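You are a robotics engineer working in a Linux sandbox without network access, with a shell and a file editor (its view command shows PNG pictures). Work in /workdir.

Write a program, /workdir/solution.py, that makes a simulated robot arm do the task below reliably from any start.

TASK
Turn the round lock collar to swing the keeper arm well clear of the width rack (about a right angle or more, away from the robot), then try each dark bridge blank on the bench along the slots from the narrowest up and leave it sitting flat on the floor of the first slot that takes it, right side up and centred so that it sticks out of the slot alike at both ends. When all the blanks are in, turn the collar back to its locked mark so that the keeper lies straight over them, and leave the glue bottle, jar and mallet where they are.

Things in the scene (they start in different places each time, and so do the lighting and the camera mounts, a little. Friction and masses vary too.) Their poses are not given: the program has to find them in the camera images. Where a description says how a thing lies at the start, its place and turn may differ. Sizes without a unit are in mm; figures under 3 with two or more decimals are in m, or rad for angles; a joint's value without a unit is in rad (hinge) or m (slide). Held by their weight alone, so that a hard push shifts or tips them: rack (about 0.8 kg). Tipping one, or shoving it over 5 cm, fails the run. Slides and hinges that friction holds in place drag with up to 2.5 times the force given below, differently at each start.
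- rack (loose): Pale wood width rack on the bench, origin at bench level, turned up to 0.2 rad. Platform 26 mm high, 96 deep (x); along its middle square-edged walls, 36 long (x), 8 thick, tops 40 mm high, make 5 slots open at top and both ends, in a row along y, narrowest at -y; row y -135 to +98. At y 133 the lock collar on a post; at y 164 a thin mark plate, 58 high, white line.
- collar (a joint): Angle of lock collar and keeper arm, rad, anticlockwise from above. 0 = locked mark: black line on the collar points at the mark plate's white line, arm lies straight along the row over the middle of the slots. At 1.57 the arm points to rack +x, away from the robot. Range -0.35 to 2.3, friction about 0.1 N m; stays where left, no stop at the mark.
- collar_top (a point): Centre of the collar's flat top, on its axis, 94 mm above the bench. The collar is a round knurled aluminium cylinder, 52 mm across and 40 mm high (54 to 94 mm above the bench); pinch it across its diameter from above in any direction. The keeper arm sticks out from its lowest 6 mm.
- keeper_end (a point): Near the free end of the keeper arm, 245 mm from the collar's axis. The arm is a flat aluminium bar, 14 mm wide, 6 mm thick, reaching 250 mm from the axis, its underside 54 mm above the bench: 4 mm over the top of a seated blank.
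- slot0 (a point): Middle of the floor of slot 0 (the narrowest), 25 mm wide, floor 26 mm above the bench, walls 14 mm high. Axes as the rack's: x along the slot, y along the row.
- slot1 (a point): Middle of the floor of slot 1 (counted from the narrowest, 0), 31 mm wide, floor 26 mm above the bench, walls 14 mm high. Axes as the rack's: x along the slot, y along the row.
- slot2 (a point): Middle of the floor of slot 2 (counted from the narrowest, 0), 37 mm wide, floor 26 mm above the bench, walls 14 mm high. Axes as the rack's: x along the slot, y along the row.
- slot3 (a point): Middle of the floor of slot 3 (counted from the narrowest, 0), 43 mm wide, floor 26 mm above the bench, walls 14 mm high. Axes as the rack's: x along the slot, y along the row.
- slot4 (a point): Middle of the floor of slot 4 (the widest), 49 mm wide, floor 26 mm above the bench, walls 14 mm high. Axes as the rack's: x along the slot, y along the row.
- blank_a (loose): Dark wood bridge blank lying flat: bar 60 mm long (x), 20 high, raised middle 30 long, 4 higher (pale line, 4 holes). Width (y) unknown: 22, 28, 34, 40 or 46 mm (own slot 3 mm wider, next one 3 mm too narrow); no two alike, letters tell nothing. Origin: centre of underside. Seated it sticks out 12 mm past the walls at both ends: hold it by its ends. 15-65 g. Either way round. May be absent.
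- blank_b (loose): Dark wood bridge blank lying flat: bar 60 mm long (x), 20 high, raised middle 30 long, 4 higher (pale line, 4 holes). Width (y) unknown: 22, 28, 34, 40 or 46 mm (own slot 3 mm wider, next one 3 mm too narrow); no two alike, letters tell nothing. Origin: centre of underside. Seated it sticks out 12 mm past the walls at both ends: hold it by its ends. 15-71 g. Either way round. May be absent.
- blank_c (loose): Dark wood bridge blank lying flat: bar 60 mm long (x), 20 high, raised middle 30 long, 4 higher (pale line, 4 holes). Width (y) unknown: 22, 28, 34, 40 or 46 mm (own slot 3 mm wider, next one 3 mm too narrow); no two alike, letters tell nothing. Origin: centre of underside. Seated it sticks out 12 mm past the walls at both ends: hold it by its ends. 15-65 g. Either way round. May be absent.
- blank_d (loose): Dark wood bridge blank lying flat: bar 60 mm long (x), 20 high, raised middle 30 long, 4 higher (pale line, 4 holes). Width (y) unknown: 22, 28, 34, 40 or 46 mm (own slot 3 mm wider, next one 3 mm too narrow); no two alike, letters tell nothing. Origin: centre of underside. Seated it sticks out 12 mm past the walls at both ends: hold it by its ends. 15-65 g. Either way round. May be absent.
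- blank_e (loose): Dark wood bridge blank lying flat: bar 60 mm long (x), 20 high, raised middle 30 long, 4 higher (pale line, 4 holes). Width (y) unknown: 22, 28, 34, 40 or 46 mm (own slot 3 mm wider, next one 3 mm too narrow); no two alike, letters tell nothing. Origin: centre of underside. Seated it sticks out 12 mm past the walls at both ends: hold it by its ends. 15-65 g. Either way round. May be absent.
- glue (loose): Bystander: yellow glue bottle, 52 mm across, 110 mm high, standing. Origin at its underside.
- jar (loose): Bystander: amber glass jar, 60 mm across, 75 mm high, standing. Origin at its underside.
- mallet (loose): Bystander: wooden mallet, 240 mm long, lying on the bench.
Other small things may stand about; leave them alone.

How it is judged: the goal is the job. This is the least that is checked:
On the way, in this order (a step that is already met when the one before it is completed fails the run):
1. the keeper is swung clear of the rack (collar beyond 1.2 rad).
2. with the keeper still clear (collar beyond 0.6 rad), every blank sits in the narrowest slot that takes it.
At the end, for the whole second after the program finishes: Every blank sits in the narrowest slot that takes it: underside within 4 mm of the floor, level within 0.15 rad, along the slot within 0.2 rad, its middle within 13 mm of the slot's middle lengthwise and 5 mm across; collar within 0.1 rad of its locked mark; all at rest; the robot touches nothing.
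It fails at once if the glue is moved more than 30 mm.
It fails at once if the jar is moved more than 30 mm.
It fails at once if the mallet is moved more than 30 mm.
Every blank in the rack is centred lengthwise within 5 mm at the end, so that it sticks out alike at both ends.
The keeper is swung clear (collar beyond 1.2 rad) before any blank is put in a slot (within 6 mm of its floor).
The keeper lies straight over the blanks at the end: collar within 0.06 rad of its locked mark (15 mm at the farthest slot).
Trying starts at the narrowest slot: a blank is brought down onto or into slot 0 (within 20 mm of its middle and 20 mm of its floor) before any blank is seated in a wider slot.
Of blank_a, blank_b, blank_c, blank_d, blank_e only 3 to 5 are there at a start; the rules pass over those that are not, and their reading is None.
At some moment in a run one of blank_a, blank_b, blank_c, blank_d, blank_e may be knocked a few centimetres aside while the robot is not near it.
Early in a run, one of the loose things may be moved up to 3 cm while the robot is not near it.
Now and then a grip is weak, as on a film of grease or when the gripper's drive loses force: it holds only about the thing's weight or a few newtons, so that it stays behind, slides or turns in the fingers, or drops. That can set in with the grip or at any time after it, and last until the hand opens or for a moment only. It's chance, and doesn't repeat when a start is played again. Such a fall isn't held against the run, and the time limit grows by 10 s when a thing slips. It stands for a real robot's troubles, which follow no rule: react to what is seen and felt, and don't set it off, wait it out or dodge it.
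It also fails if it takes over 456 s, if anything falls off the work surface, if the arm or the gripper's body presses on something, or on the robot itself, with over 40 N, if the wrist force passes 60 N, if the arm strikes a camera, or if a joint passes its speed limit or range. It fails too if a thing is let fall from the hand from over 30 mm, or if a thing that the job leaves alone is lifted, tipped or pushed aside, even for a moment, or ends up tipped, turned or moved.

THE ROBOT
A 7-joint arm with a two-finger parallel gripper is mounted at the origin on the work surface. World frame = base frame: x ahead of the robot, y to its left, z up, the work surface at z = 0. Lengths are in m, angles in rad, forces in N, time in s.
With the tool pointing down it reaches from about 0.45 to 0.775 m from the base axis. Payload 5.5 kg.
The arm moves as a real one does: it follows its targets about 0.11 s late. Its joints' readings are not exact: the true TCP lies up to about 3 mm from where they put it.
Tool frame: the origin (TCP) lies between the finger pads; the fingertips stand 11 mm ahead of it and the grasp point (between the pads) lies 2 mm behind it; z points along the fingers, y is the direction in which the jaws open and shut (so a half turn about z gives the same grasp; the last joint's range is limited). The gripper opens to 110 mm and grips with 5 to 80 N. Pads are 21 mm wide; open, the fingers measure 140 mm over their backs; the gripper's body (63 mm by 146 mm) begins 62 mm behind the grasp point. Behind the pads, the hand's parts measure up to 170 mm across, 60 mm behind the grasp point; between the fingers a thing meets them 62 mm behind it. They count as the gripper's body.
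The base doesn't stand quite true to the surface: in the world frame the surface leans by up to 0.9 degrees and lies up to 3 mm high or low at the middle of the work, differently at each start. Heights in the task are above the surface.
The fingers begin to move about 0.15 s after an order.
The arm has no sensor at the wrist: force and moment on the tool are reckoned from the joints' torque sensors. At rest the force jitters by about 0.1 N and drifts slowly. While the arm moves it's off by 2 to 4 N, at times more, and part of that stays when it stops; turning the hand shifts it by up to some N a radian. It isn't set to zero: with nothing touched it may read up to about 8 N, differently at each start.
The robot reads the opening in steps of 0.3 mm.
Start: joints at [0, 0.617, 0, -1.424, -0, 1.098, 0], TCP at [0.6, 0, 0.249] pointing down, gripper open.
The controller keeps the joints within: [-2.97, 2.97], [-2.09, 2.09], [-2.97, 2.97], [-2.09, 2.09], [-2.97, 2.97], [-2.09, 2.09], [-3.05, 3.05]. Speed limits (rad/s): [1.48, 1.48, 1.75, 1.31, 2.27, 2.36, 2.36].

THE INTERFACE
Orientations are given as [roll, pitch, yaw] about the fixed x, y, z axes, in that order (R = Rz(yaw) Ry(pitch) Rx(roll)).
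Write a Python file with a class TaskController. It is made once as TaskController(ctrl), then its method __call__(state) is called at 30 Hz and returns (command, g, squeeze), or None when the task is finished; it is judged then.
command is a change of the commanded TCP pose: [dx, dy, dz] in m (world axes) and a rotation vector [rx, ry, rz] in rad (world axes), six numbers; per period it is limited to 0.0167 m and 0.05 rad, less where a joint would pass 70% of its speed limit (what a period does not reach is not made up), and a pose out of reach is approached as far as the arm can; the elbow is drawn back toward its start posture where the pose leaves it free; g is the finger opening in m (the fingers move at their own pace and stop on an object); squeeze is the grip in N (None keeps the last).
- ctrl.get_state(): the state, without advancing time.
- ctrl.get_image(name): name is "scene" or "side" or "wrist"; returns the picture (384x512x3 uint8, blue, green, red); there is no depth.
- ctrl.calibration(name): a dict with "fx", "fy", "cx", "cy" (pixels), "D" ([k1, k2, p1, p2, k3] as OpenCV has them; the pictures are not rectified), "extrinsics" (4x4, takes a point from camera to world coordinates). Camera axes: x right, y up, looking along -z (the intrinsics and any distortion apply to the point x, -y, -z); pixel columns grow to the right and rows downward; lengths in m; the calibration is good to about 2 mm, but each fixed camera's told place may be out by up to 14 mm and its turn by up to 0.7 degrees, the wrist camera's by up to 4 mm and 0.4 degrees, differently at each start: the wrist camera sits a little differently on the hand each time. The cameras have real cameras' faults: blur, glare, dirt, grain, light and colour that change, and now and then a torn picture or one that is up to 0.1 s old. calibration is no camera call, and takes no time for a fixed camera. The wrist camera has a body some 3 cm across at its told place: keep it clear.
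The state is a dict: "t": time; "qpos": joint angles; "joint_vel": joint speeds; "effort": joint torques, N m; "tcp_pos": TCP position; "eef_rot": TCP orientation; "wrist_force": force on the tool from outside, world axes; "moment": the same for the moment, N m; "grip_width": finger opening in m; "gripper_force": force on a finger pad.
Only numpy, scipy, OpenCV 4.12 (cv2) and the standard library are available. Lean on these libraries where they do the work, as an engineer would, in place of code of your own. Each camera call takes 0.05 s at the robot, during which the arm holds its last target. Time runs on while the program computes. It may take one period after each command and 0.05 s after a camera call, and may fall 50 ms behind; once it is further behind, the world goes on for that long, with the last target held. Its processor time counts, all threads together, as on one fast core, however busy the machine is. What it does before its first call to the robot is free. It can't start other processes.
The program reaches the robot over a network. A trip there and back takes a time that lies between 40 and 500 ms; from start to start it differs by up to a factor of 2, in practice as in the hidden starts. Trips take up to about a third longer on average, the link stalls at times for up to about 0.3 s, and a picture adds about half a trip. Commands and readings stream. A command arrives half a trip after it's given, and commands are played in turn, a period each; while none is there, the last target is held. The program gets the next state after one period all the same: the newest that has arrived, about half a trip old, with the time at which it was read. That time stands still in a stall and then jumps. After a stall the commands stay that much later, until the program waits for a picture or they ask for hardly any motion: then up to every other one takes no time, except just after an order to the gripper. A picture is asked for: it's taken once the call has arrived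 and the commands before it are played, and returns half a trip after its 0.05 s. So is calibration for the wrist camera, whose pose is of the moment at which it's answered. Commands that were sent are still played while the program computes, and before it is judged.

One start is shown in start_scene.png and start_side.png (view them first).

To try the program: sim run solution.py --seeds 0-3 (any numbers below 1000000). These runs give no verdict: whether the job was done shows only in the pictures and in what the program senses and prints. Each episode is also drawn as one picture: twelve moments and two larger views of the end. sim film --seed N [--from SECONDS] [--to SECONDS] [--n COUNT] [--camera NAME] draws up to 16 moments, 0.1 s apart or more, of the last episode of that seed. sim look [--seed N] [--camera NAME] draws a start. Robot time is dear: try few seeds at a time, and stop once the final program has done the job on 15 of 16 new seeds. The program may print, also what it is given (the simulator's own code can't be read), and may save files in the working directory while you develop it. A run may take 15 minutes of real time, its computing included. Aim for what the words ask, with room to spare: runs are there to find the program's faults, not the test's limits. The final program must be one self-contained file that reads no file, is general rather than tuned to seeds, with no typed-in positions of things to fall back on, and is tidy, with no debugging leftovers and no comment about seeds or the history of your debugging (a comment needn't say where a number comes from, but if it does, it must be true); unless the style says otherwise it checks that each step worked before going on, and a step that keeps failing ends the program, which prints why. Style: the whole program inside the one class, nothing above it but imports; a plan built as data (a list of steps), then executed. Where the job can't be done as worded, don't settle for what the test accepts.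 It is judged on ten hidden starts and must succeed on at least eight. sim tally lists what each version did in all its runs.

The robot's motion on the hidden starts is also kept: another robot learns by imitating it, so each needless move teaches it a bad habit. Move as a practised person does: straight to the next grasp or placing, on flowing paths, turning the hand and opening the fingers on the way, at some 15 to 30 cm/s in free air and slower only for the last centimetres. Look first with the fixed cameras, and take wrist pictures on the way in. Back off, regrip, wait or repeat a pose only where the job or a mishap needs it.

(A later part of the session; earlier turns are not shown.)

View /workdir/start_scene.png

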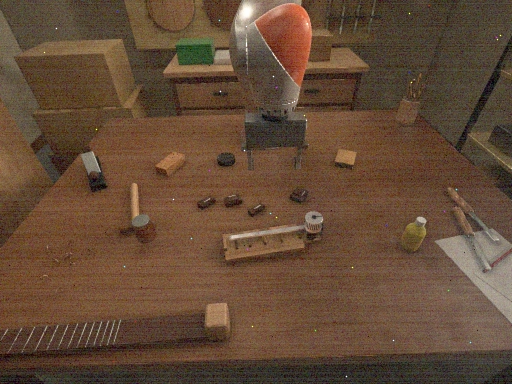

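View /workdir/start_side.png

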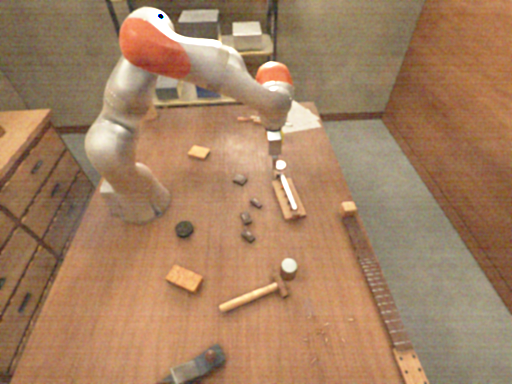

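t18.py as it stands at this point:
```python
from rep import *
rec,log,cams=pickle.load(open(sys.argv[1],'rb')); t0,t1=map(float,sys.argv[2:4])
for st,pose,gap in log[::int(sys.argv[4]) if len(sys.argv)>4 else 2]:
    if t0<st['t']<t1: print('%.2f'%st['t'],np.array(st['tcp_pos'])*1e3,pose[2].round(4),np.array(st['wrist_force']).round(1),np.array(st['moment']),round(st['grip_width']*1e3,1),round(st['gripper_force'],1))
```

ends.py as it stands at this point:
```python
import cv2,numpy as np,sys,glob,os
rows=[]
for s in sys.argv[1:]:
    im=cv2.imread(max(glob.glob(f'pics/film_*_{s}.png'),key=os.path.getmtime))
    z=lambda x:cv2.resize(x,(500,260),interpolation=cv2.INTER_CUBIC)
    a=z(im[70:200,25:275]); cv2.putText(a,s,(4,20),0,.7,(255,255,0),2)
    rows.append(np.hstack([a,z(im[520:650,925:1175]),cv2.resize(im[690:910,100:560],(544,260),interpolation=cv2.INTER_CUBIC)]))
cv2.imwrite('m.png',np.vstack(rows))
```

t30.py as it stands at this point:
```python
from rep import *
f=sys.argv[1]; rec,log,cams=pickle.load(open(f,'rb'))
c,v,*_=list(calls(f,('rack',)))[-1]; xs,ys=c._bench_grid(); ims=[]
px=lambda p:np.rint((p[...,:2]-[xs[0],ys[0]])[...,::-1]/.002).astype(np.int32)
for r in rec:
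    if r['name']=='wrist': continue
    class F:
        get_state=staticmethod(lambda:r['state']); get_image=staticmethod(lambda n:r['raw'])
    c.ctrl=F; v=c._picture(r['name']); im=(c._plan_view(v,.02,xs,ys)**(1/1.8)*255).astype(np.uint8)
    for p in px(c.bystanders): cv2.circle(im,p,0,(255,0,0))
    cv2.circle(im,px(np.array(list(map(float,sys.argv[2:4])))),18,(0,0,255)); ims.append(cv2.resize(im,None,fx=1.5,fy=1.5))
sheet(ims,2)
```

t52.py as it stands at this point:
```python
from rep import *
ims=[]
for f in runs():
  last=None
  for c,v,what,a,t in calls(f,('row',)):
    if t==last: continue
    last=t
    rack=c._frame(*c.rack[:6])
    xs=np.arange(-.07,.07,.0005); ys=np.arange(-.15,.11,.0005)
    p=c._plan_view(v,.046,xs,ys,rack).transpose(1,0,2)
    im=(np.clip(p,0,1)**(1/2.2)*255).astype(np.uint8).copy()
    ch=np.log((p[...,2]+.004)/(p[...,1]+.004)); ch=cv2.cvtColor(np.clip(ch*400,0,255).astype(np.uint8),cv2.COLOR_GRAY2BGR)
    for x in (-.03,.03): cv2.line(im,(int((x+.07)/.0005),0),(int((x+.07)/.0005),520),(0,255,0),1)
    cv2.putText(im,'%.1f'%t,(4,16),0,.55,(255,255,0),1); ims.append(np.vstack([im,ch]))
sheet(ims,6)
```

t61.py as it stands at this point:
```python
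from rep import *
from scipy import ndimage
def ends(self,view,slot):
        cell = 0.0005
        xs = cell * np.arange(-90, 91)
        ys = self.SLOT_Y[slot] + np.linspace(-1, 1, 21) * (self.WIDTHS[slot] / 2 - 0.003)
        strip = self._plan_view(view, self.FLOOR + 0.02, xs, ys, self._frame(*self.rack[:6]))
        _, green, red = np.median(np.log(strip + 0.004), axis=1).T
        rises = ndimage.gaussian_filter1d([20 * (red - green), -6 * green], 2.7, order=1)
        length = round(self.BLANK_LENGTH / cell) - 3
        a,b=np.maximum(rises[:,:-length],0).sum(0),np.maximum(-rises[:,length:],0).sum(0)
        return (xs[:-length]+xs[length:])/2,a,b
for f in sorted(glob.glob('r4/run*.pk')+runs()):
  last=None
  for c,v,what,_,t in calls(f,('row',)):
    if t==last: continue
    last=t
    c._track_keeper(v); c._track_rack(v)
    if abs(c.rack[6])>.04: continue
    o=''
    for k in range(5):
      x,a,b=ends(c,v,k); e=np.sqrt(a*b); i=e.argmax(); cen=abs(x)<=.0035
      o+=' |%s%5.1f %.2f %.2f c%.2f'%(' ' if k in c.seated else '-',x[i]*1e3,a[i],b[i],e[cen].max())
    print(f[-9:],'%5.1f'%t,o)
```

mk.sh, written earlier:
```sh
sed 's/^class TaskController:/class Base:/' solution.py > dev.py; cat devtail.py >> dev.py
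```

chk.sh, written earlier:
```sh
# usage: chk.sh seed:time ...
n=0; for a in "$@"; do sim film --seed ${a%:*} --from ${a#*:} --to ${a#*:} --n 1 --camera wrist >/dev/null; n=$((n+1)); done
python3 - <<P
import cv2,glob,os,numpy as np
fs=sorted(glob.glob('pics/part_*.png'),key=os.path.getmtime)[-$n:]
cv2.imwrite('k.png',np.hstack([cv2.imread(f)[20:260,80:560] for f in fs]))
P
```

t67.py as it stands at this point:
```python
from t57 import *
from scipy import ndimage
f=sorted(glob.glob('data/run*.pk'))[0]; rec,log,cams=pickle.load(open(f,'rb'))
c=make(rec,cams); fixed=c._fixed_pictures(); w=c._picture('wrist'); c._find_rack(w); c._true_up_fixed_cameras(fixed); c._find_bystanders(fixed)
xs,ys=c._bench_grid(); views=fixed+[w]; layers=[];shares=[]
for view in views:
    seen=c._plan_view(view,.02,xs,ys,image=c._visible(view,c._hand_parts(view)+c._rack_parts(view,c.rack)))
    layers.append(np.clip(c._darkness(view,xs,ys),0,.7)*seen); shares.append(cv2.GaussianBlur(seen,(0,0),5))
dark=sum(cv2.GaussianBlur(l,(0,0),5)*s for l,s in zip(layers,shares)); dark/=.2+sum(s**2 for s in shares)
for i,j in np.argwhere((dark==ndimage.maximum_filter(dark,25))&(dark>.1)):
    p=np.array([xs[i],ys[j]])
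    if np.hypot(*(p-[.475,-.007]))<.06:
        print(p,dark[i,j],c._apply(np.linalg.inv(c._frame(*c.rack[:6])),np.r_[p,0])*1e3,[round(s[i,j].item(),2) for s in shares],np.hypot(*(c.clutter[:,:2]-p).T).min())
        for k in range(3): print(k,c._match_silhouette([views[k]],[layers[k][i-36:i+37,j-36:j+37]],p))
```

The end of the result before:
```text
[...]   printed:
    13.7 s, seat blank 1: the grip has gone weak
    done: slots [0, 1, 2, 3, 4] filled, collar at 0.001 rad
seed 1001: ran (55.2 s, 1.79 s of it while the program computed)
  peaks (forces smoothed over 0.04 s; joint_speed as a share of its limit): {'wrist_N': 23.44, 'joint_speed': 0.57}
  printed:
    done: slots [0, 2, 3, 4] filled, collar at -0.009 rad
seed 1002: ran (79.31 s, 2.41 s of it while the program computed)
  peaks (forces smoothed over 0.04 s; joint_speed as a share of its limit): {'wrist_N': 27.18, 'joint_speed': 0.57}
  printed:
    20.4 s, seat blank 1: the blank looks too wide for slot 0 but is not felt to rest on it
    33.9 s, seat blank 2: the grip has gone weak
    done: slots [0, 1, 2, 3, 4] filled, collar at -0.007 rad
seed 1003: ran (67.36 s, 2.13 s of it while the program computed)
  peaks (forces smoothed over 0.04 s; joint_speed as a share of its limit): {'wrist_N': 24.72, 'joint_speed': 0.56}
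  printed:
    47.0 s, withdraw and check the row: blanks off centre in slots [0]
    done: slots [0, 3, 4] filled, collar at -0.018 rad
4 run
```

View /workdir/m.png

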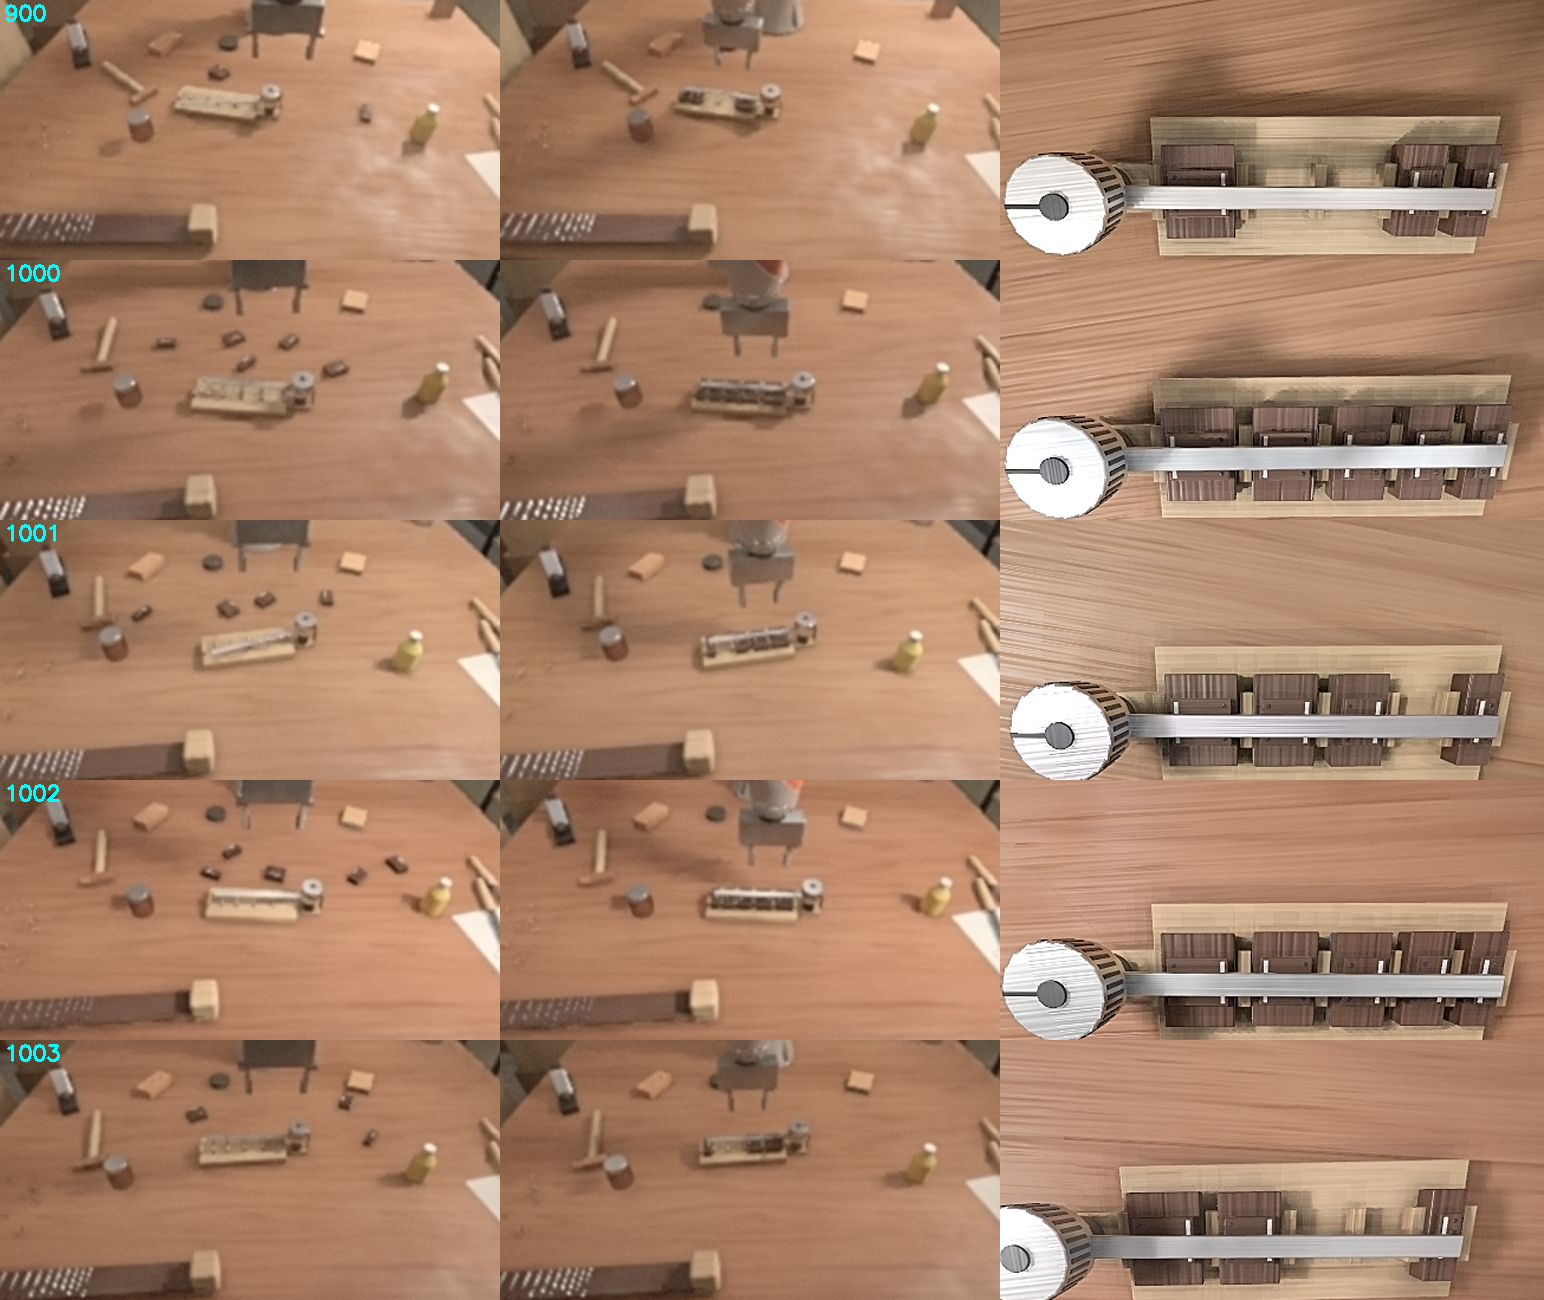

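```bash
cd /workdir && python3 t18.py data/run_1799230087.06.pk 16.5 21 4; sh chk.sh 1003:46.9; sim run solution.py --seeds 1004-1007 | grep -v drawn; python3 ends.py 1004 1005 1006 1007
```

View /workdir/m.png

View /workdir/k.png

```text
17.43 [ 525.68 -263.5    72.35] 0.0642 [-0.1  0.7  0.9] [ 0.03  0.17 -0.1 ] 60.0 14.0
17.58 [ 525.69 -263.49   72.36] 0.0554 [-0.   0.6  1. ] [ 0.03  0.17 -0.1 ] 60.0 14.0
17.77 [ 525.68 -263.49   72.36] 0.0527 [-0.   0.7  0.9] [ 0.03  0.18 -0.09] 60.0 14.0
17.88 [ 525.76 -263.52   71.78] 0.0527 [-0.5  0.5  2.3] [ 0.01  0.14 -0.08] 60.0 14.0
18.03 [ 526.04 -262.98   63.08] 0.0527 [-0.4  0.2  0.4] [ 0.05  0.14 -0.  ] 60.0 14.0
18.17 [ 526.22 -262.75   56.68] 0.0527 [-0.3 -0.4  0.2] [0.05 0.08 0.09] 60.0 14.0
18.30 [ 526.23 -262.69   53.23] 0.0527 [-0.3 -0.   1.8] [0.05 0.17 0.02] 60.0 14.0
18.40 [ 526.25 -262.71   52.78] 0.052 [-1.   0.1  1.8] [0.07 0.22 0.04] 60.0 14.0
18.46 [ 526.26 -262.72   52.72] 0.0507 [-0.9 -0.   2.1] [0.08 0.26 0.04] 60.0 14.0
18.68 [ 526.26 -262.72   52.68] 0.0507 [-0.9 -0.1  2. ] [0.09 0.27 0.05] 60.0 14.0
18.73 [ 526.26 -262.72   52.68] 0.0507 [-1.1  0.   2.1] [0.09 0.26 0.04] 60.0 14.0
18.97 [ 526.26 -262.73   52.12] 0.0507 [-1.  -0.4  2.2] [0.07 0.32 0.05] 60.0 14.0
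19.10 [ 526.26 -262.71   50.92] 0.0507 [ 0.1 -0.6  1.9] [0.09 0.29 0.08] 60.0 14.0
19.23 [ 526.26 -262.72   50.7 ] 0.0491 [-0.2 -0.7  2. ] [0.1  0.32 0.1 ] 60.0 14.0
19.32 [ 526.27 -262.72   50.69] 0.0482 [-0.2 -0.7  2. ] [0.11 0.33 0.1 ] 60.0 14.0
19.50 [ 526.27 -262.71   50.68] 0.0482 [-0.3 -0.6  2.1] [0.11 0.34 0.11] 60.0 14.0
19.62 [ 526.27 -262.71   50.67] 0.0482 [-0.2 -0.7  2.3] [0.12 0.35 0.11] 60.0 14.0
19.70 [ 526.28 -262.72   50.35] 0.0482 [-0.7 -1.   2.3] [0.11 0.32 0.15] 60.0 14.0
19.88 [ 526.28 -262.7    48.4 ] 0.0482 [-0.5 -1.6  1. ] [0.08 0.15 0.24] 60.0 14.0
20.00 [ 526.29 -262.7    48.21] 0.0524 [-0.6 -1.7  1.2] [0.09 0.17 0.22] 60.0 14.0
20.12 [ 526.3  -262.7    48.19] 0.0704 [-0.9 -1.4  1.2] [0.09 0.16 0.22] 60.0 14.0
20.29 [ 526.29 -262.7    48.18] 0.0729 [-0.8 -1.5  1.1] [0.1  0.17 0.23] 60.0 14.0
20.40 [ 526.29 -262.7    48.18] 0.0729 [-1.  -1.5  1.3] [0.1  0.17 0.23] 60.0 14.0
20.49 [ 526.27 -262.66   48.52] 0.0699 [ 0.6 -1.7 -2.1] [ 0.05 -0.04  0.23] 60.0 14.0
20.65 [ 524.44 -264.3    61.11] 0.047 [ 1.1  1.2 -1.2] [ 0.07 -0.25  0.05] 60.0 14.0
20.78 [ 512.76 -276.62   71.35] 0.0255 [2.5 2.1 0.2] [ 0.06 -0.2  -0.09] 60.0 14.0
20.96 [ 481.49 -307.97   72.83] 0.0201 [ 0.4  1.4 -0.4] [-0.11  0.07 -0.33] 60.0 14.0
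seed 1004: ran (67.91 s, 2.22 s of it while the program computed)
  peaks (forces smoothed over 0.04 s; joint_speed as a share of its limit): {'wrist_N': 24.82, 'joint_speed': 0.55}
  printed:
    done: slots [0, 1, 2, 3, 4] filled, collar at 0.011 rad
seed 1005: ran (61.34 s, 1.92 s of it while the program computed)
  peaks (forces smoothed over 0.04 s; joint_speed as a share of its limit): {'wrist_N': 25.52, 'joint_speed': 0.58}
  printed:
    done: slots [0, 1, 2, 3, 4] filled, collar at -0.022 rad
seed 1006: ran (110.27 s, 3.27 s of it while the program computed)
  peaks (forces smoothed over 0.04 s; joint_speed as a share of its limit): {'wrist_N': 24.2, 'joint_speed': 0.55}
  printed:
    64.2 s, withdraw and check the row: blanks off centre in slots [0]
    88.7 s, withdraw and check the row: blanks off centre in slots [4]
    107.3 s, withdraw and check the row: blanks off centre in slots [4]
    done: slots [0, 2, 3, 4] filled, collar at -0.004 rad
seed 1007: ran (50.47 s, 1.68 s of it while the program computed)
  peaks (forces smoothed over 0.04 s; joint_speed as a share of its limit): {'wrist_N': 25.81, 'joint_speed': 0.57}
  printed:
    done: slots [0, 1, 2] filled, collar at -0.007 rad
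4 run
```

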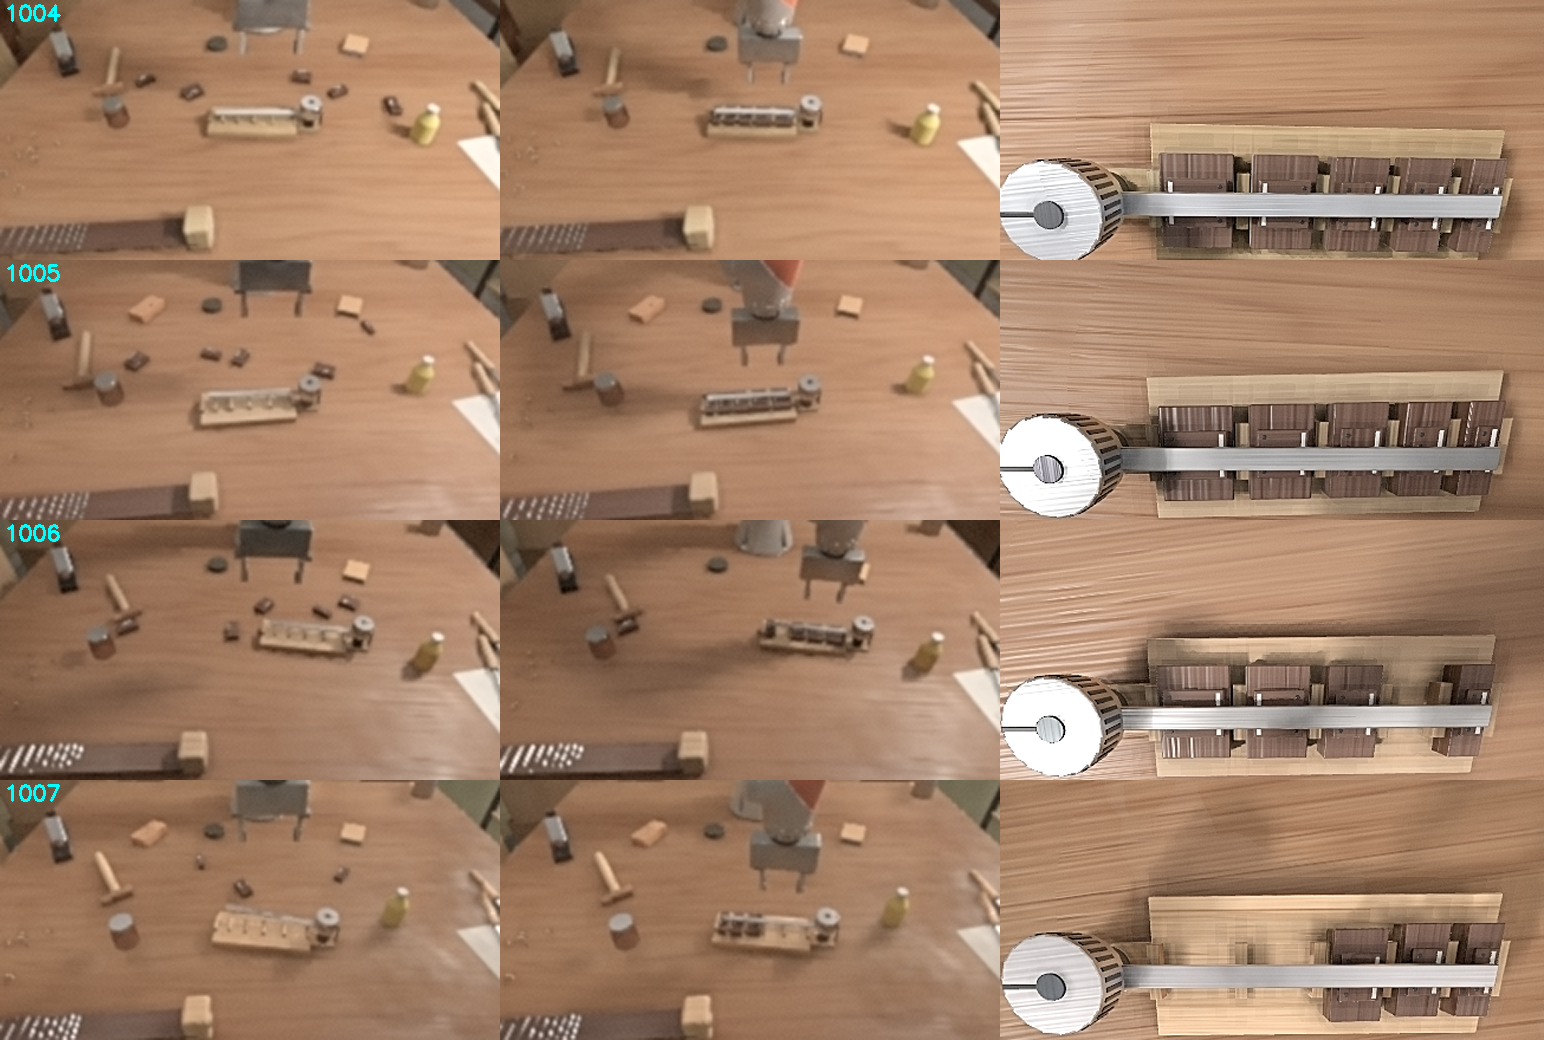

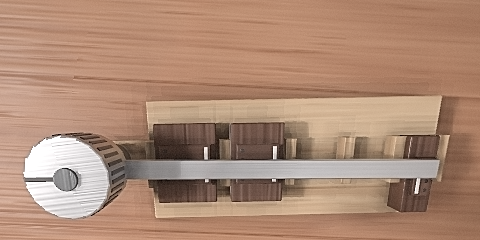

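```bash
cd /workdir && mv data/run_*.pk r4/; sh mk.sh; sim run dev.py --seeds 1006 | grep "identify\|seed\|saved\|s, \|row\|find"; f=$(ls data/run_*.pk); python3 t30.py $f 0.58 -0.38; cp m.png k.png; python3 t52.py; sed -i 's/np.hypot(\*(p-\[.475,-.007\]))<.06/np.hypot(*(p-c.jar))<.14/; s/,np.hypot(\*(c.clutter\[:,:2\]-p).T).min())/,"clutter",np.hypot(*(c.clutter[:,:2]-p).T).min(),"jar",np.hypot(*(p-c.jar)),c.jar)/' t67.py; python3 t67.py; python3 t61.py | tail -6
```

View /workdir/k.png

View /workdir/m.png

```text
seed 1006: ran (117.48 s, 3.4 s of it while the program computed)
     13.6 identify True [0.4522 0.1798 0.0028] 0.022 -> 0.022 0.0 (2.17, 0.9)
     13.6 identify False [0.4032 0.2743 0.0029] 0.046 -> 0.046 0.0 (1.59, 0.82)
    20.0 s, seat blank 1: the blank has shifted in the fingers
     21.4 identify True [0.4358 0.1102 0.0022] 0.022 -> 0.022 0.0 (2.02, 0.87)
     21.4 identify False [0.4338 0.     0.003 ] 0.04 -> 0.04 0.0 (1.28, 0.3)
     29.5 identify True [ 0.5464 -0.0922  0.0015] 0.028 -> 0.034 0.0 (1.99, 0.66)
     38.8 identify True [ 0.4319 -0.0015  0.0013] 0.04 -> 0.04 0.0 (2.14, 0.88)
     49.0 identify True [0.4045 0.2734 0.003 ] 0.046 -> 0.046 0.0 (1.79, 0.6)
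     71.8   row 0 False -0.003
     71.8   row 2 True -0.003
     71.8   row 3 True -0.003
     71.8   row 4 True -0.003
    71.8 s, withdraw and check the row: blanks off centre in slots [0]
     72.9   row 0 False -0.003
     72.9   row 2 True -0.003
     72.9   row 3 True -0.003
     72.9   row 4 False -0.003
     81.8   find 0 -28.2
     84.6   find 0 -0.4
     87.2   find 4 1.0
     96.2   row 0 True -0.005
     96.2   row 2 True -0.005
     96.2   row 3 True -0.005
     96.2   row 4 False -0.005
    96.2 s, withdraw and check the row: blanks off centre in slots [4]
     97.4   row 0 True -0.005
     97.4   row 2 True -0.005
     97.4   row 3 True -0.005
     97.4   row 4 False -0.005
    105.7   find 4 1.1
    114.5   row 0 True -0.004
    114.5   row 2 True -0.004
    114.5   row 3 True -0.004
    114.5   row 4 False -0.004
    114.5 s, withdraw and check the row: blanks off centre in slots [4]
    115.8   row 0 True -0.004
    115.8   row 2 True -0.004
    115.8   row 3 True -0.004
    115.8   row 4 True -0.004
    saved data/run_1799230857.38.pk
seed 1006 drawn, picture: /workdir/pics/film_174_1006.png
[ 0.56 -0.39] 0.22301437 [  41.8  -512.48   -2.08] [1.0, 1.0, 0.0] clutter 0.08508818954473067 jar 0.09433981132056612 [ 0.64 -0.44]
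0 (np.float64(0.6844485998153687), np.float64(2.0943951023931953), 0.022, array([-0.  , -0.01]))
1 (np.float64(0.815179705619812), np.float64(2.0943951023931953), 0.034, array([-0.01, -0.01]))
2 (np.float64(0.25720393657684326), np.float64(1.8849555921538759), 0.022, array([-0.01,  0.02]))
[ 0.64 -0.45] 0.25552982 [ 119.93 -568.83   -2.36] [1.0, 1.0, 0.0] clutter 0.1519078668140661 jar 0.016124515496597113 [ 0.64 -0.44]
0 (np.float64(0.7553208470344543), np.float64(0.6283185307179586), 0.046, array([0.  , 0.01]))
1 (np.float64(0.885031521320343), np.float64(2.9321531433504733), 0.022, array([0.  , 0.01]))
2 (np.float64(0.0), np.float64(0.0), 0.022, array([-0.02, -0.02]))
[ 0.67 -0.52] 0.12632185 [ 162.44 -630.83   -2.32] [1.0, 1.0, 0.0] clutter 0.20663010429267095 jar 0.08475848040166843 [ 0.64 -0.44]
705.38.pk  96.5  |  -0.7 1.26 1.45 c1.35 |  -0.3 1.29 1.46 c1.37 |  -0.3 1.00 1.27 c1.12 |   0.3 1.02 1.26 c1.13 |   0.7 0.92 1.03 c0.97
788.60.pk  63.8  |-  1.7 0.25 0.33 c0.29 |   1.2 1.65 1.33 c1.48 |-  8.2 0.33 0.11 c0.06 |   1.7 1.13 1.27 c1.20 |  14.3 0.21 0.41 c0.00
788.60.pk  65.5  |-  1.2 0.17 0.26 c0.21 |   1.7 1.86 1.29 c1.55 |- 12.2 0.14 0.07 c0.04 |   2.3 1.05 1.10 c1.08 |  14.3 0.21 0.46 c0.00
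788.60.pk 105.0  |-  1.7 0.21 0.26 c0.23 |   1.2 1.80 1.16 c1.45 |-  8.2 0.11 0.08 c0.01 |   1.7 1.17 1.20 c1.18 |   0.7 0.73 0.69 c0.71
941.85.pk  47.5  |  -0.3 0.79 1.17 c0.96 |  -0.3 0.76 1.24 c0.97 |-  8.7 0.33 0.09 c0.08 |  -0.3 0.55 0.95 c0.72 |-  5.3 0.07 0.09 c0.04
087.06.pk  80.4  |  -0.3 1.36 1.06 c1.20 |   1.2 1.36 0.60 c0.90 |-  4.8 0.15 0.40 c0.21 |-  5.3 0.11 0.30 c0.15 |   0.7 0.96 0.37 c0.60
Traceback (most recent call last):
  File "/workdir/t67.py", line 14, in <module>
    for k in range(3): print(k,c._match_silhouette([views[k]],[layers[k][i-36:i+37,j-36:j+37]],p))
                               ~~~~~~~~~~~~~~~~~~~^^^^^^^^^^^^^^^^^^^^^^^^^^^^^^^^^^^^^^^^^^^^^^^
  File "/workdir/solution.py", line 1221, in _match_silhouette
    _, value, _, (j, i) = cv2.minMaxLoc(cv2.matchTemplate(patch, template, cv2.TM_CCOEFF_NORMED))
                                        ~~~~~~~~~~~~~~~~~^^^^^^^^^^^^^^^^^^^^^^^^^^^^^^^^^^^^^^^
cv2.error: OpenCV(4.12.0) /io/opencv/modules/imgproc/src/templmatch.cpp:1179: error: (-215:Assertion failed) _img.size().height <= _templ.size().height && _img.size().width <= _templ.size().width in function 'matchTemplate'
```

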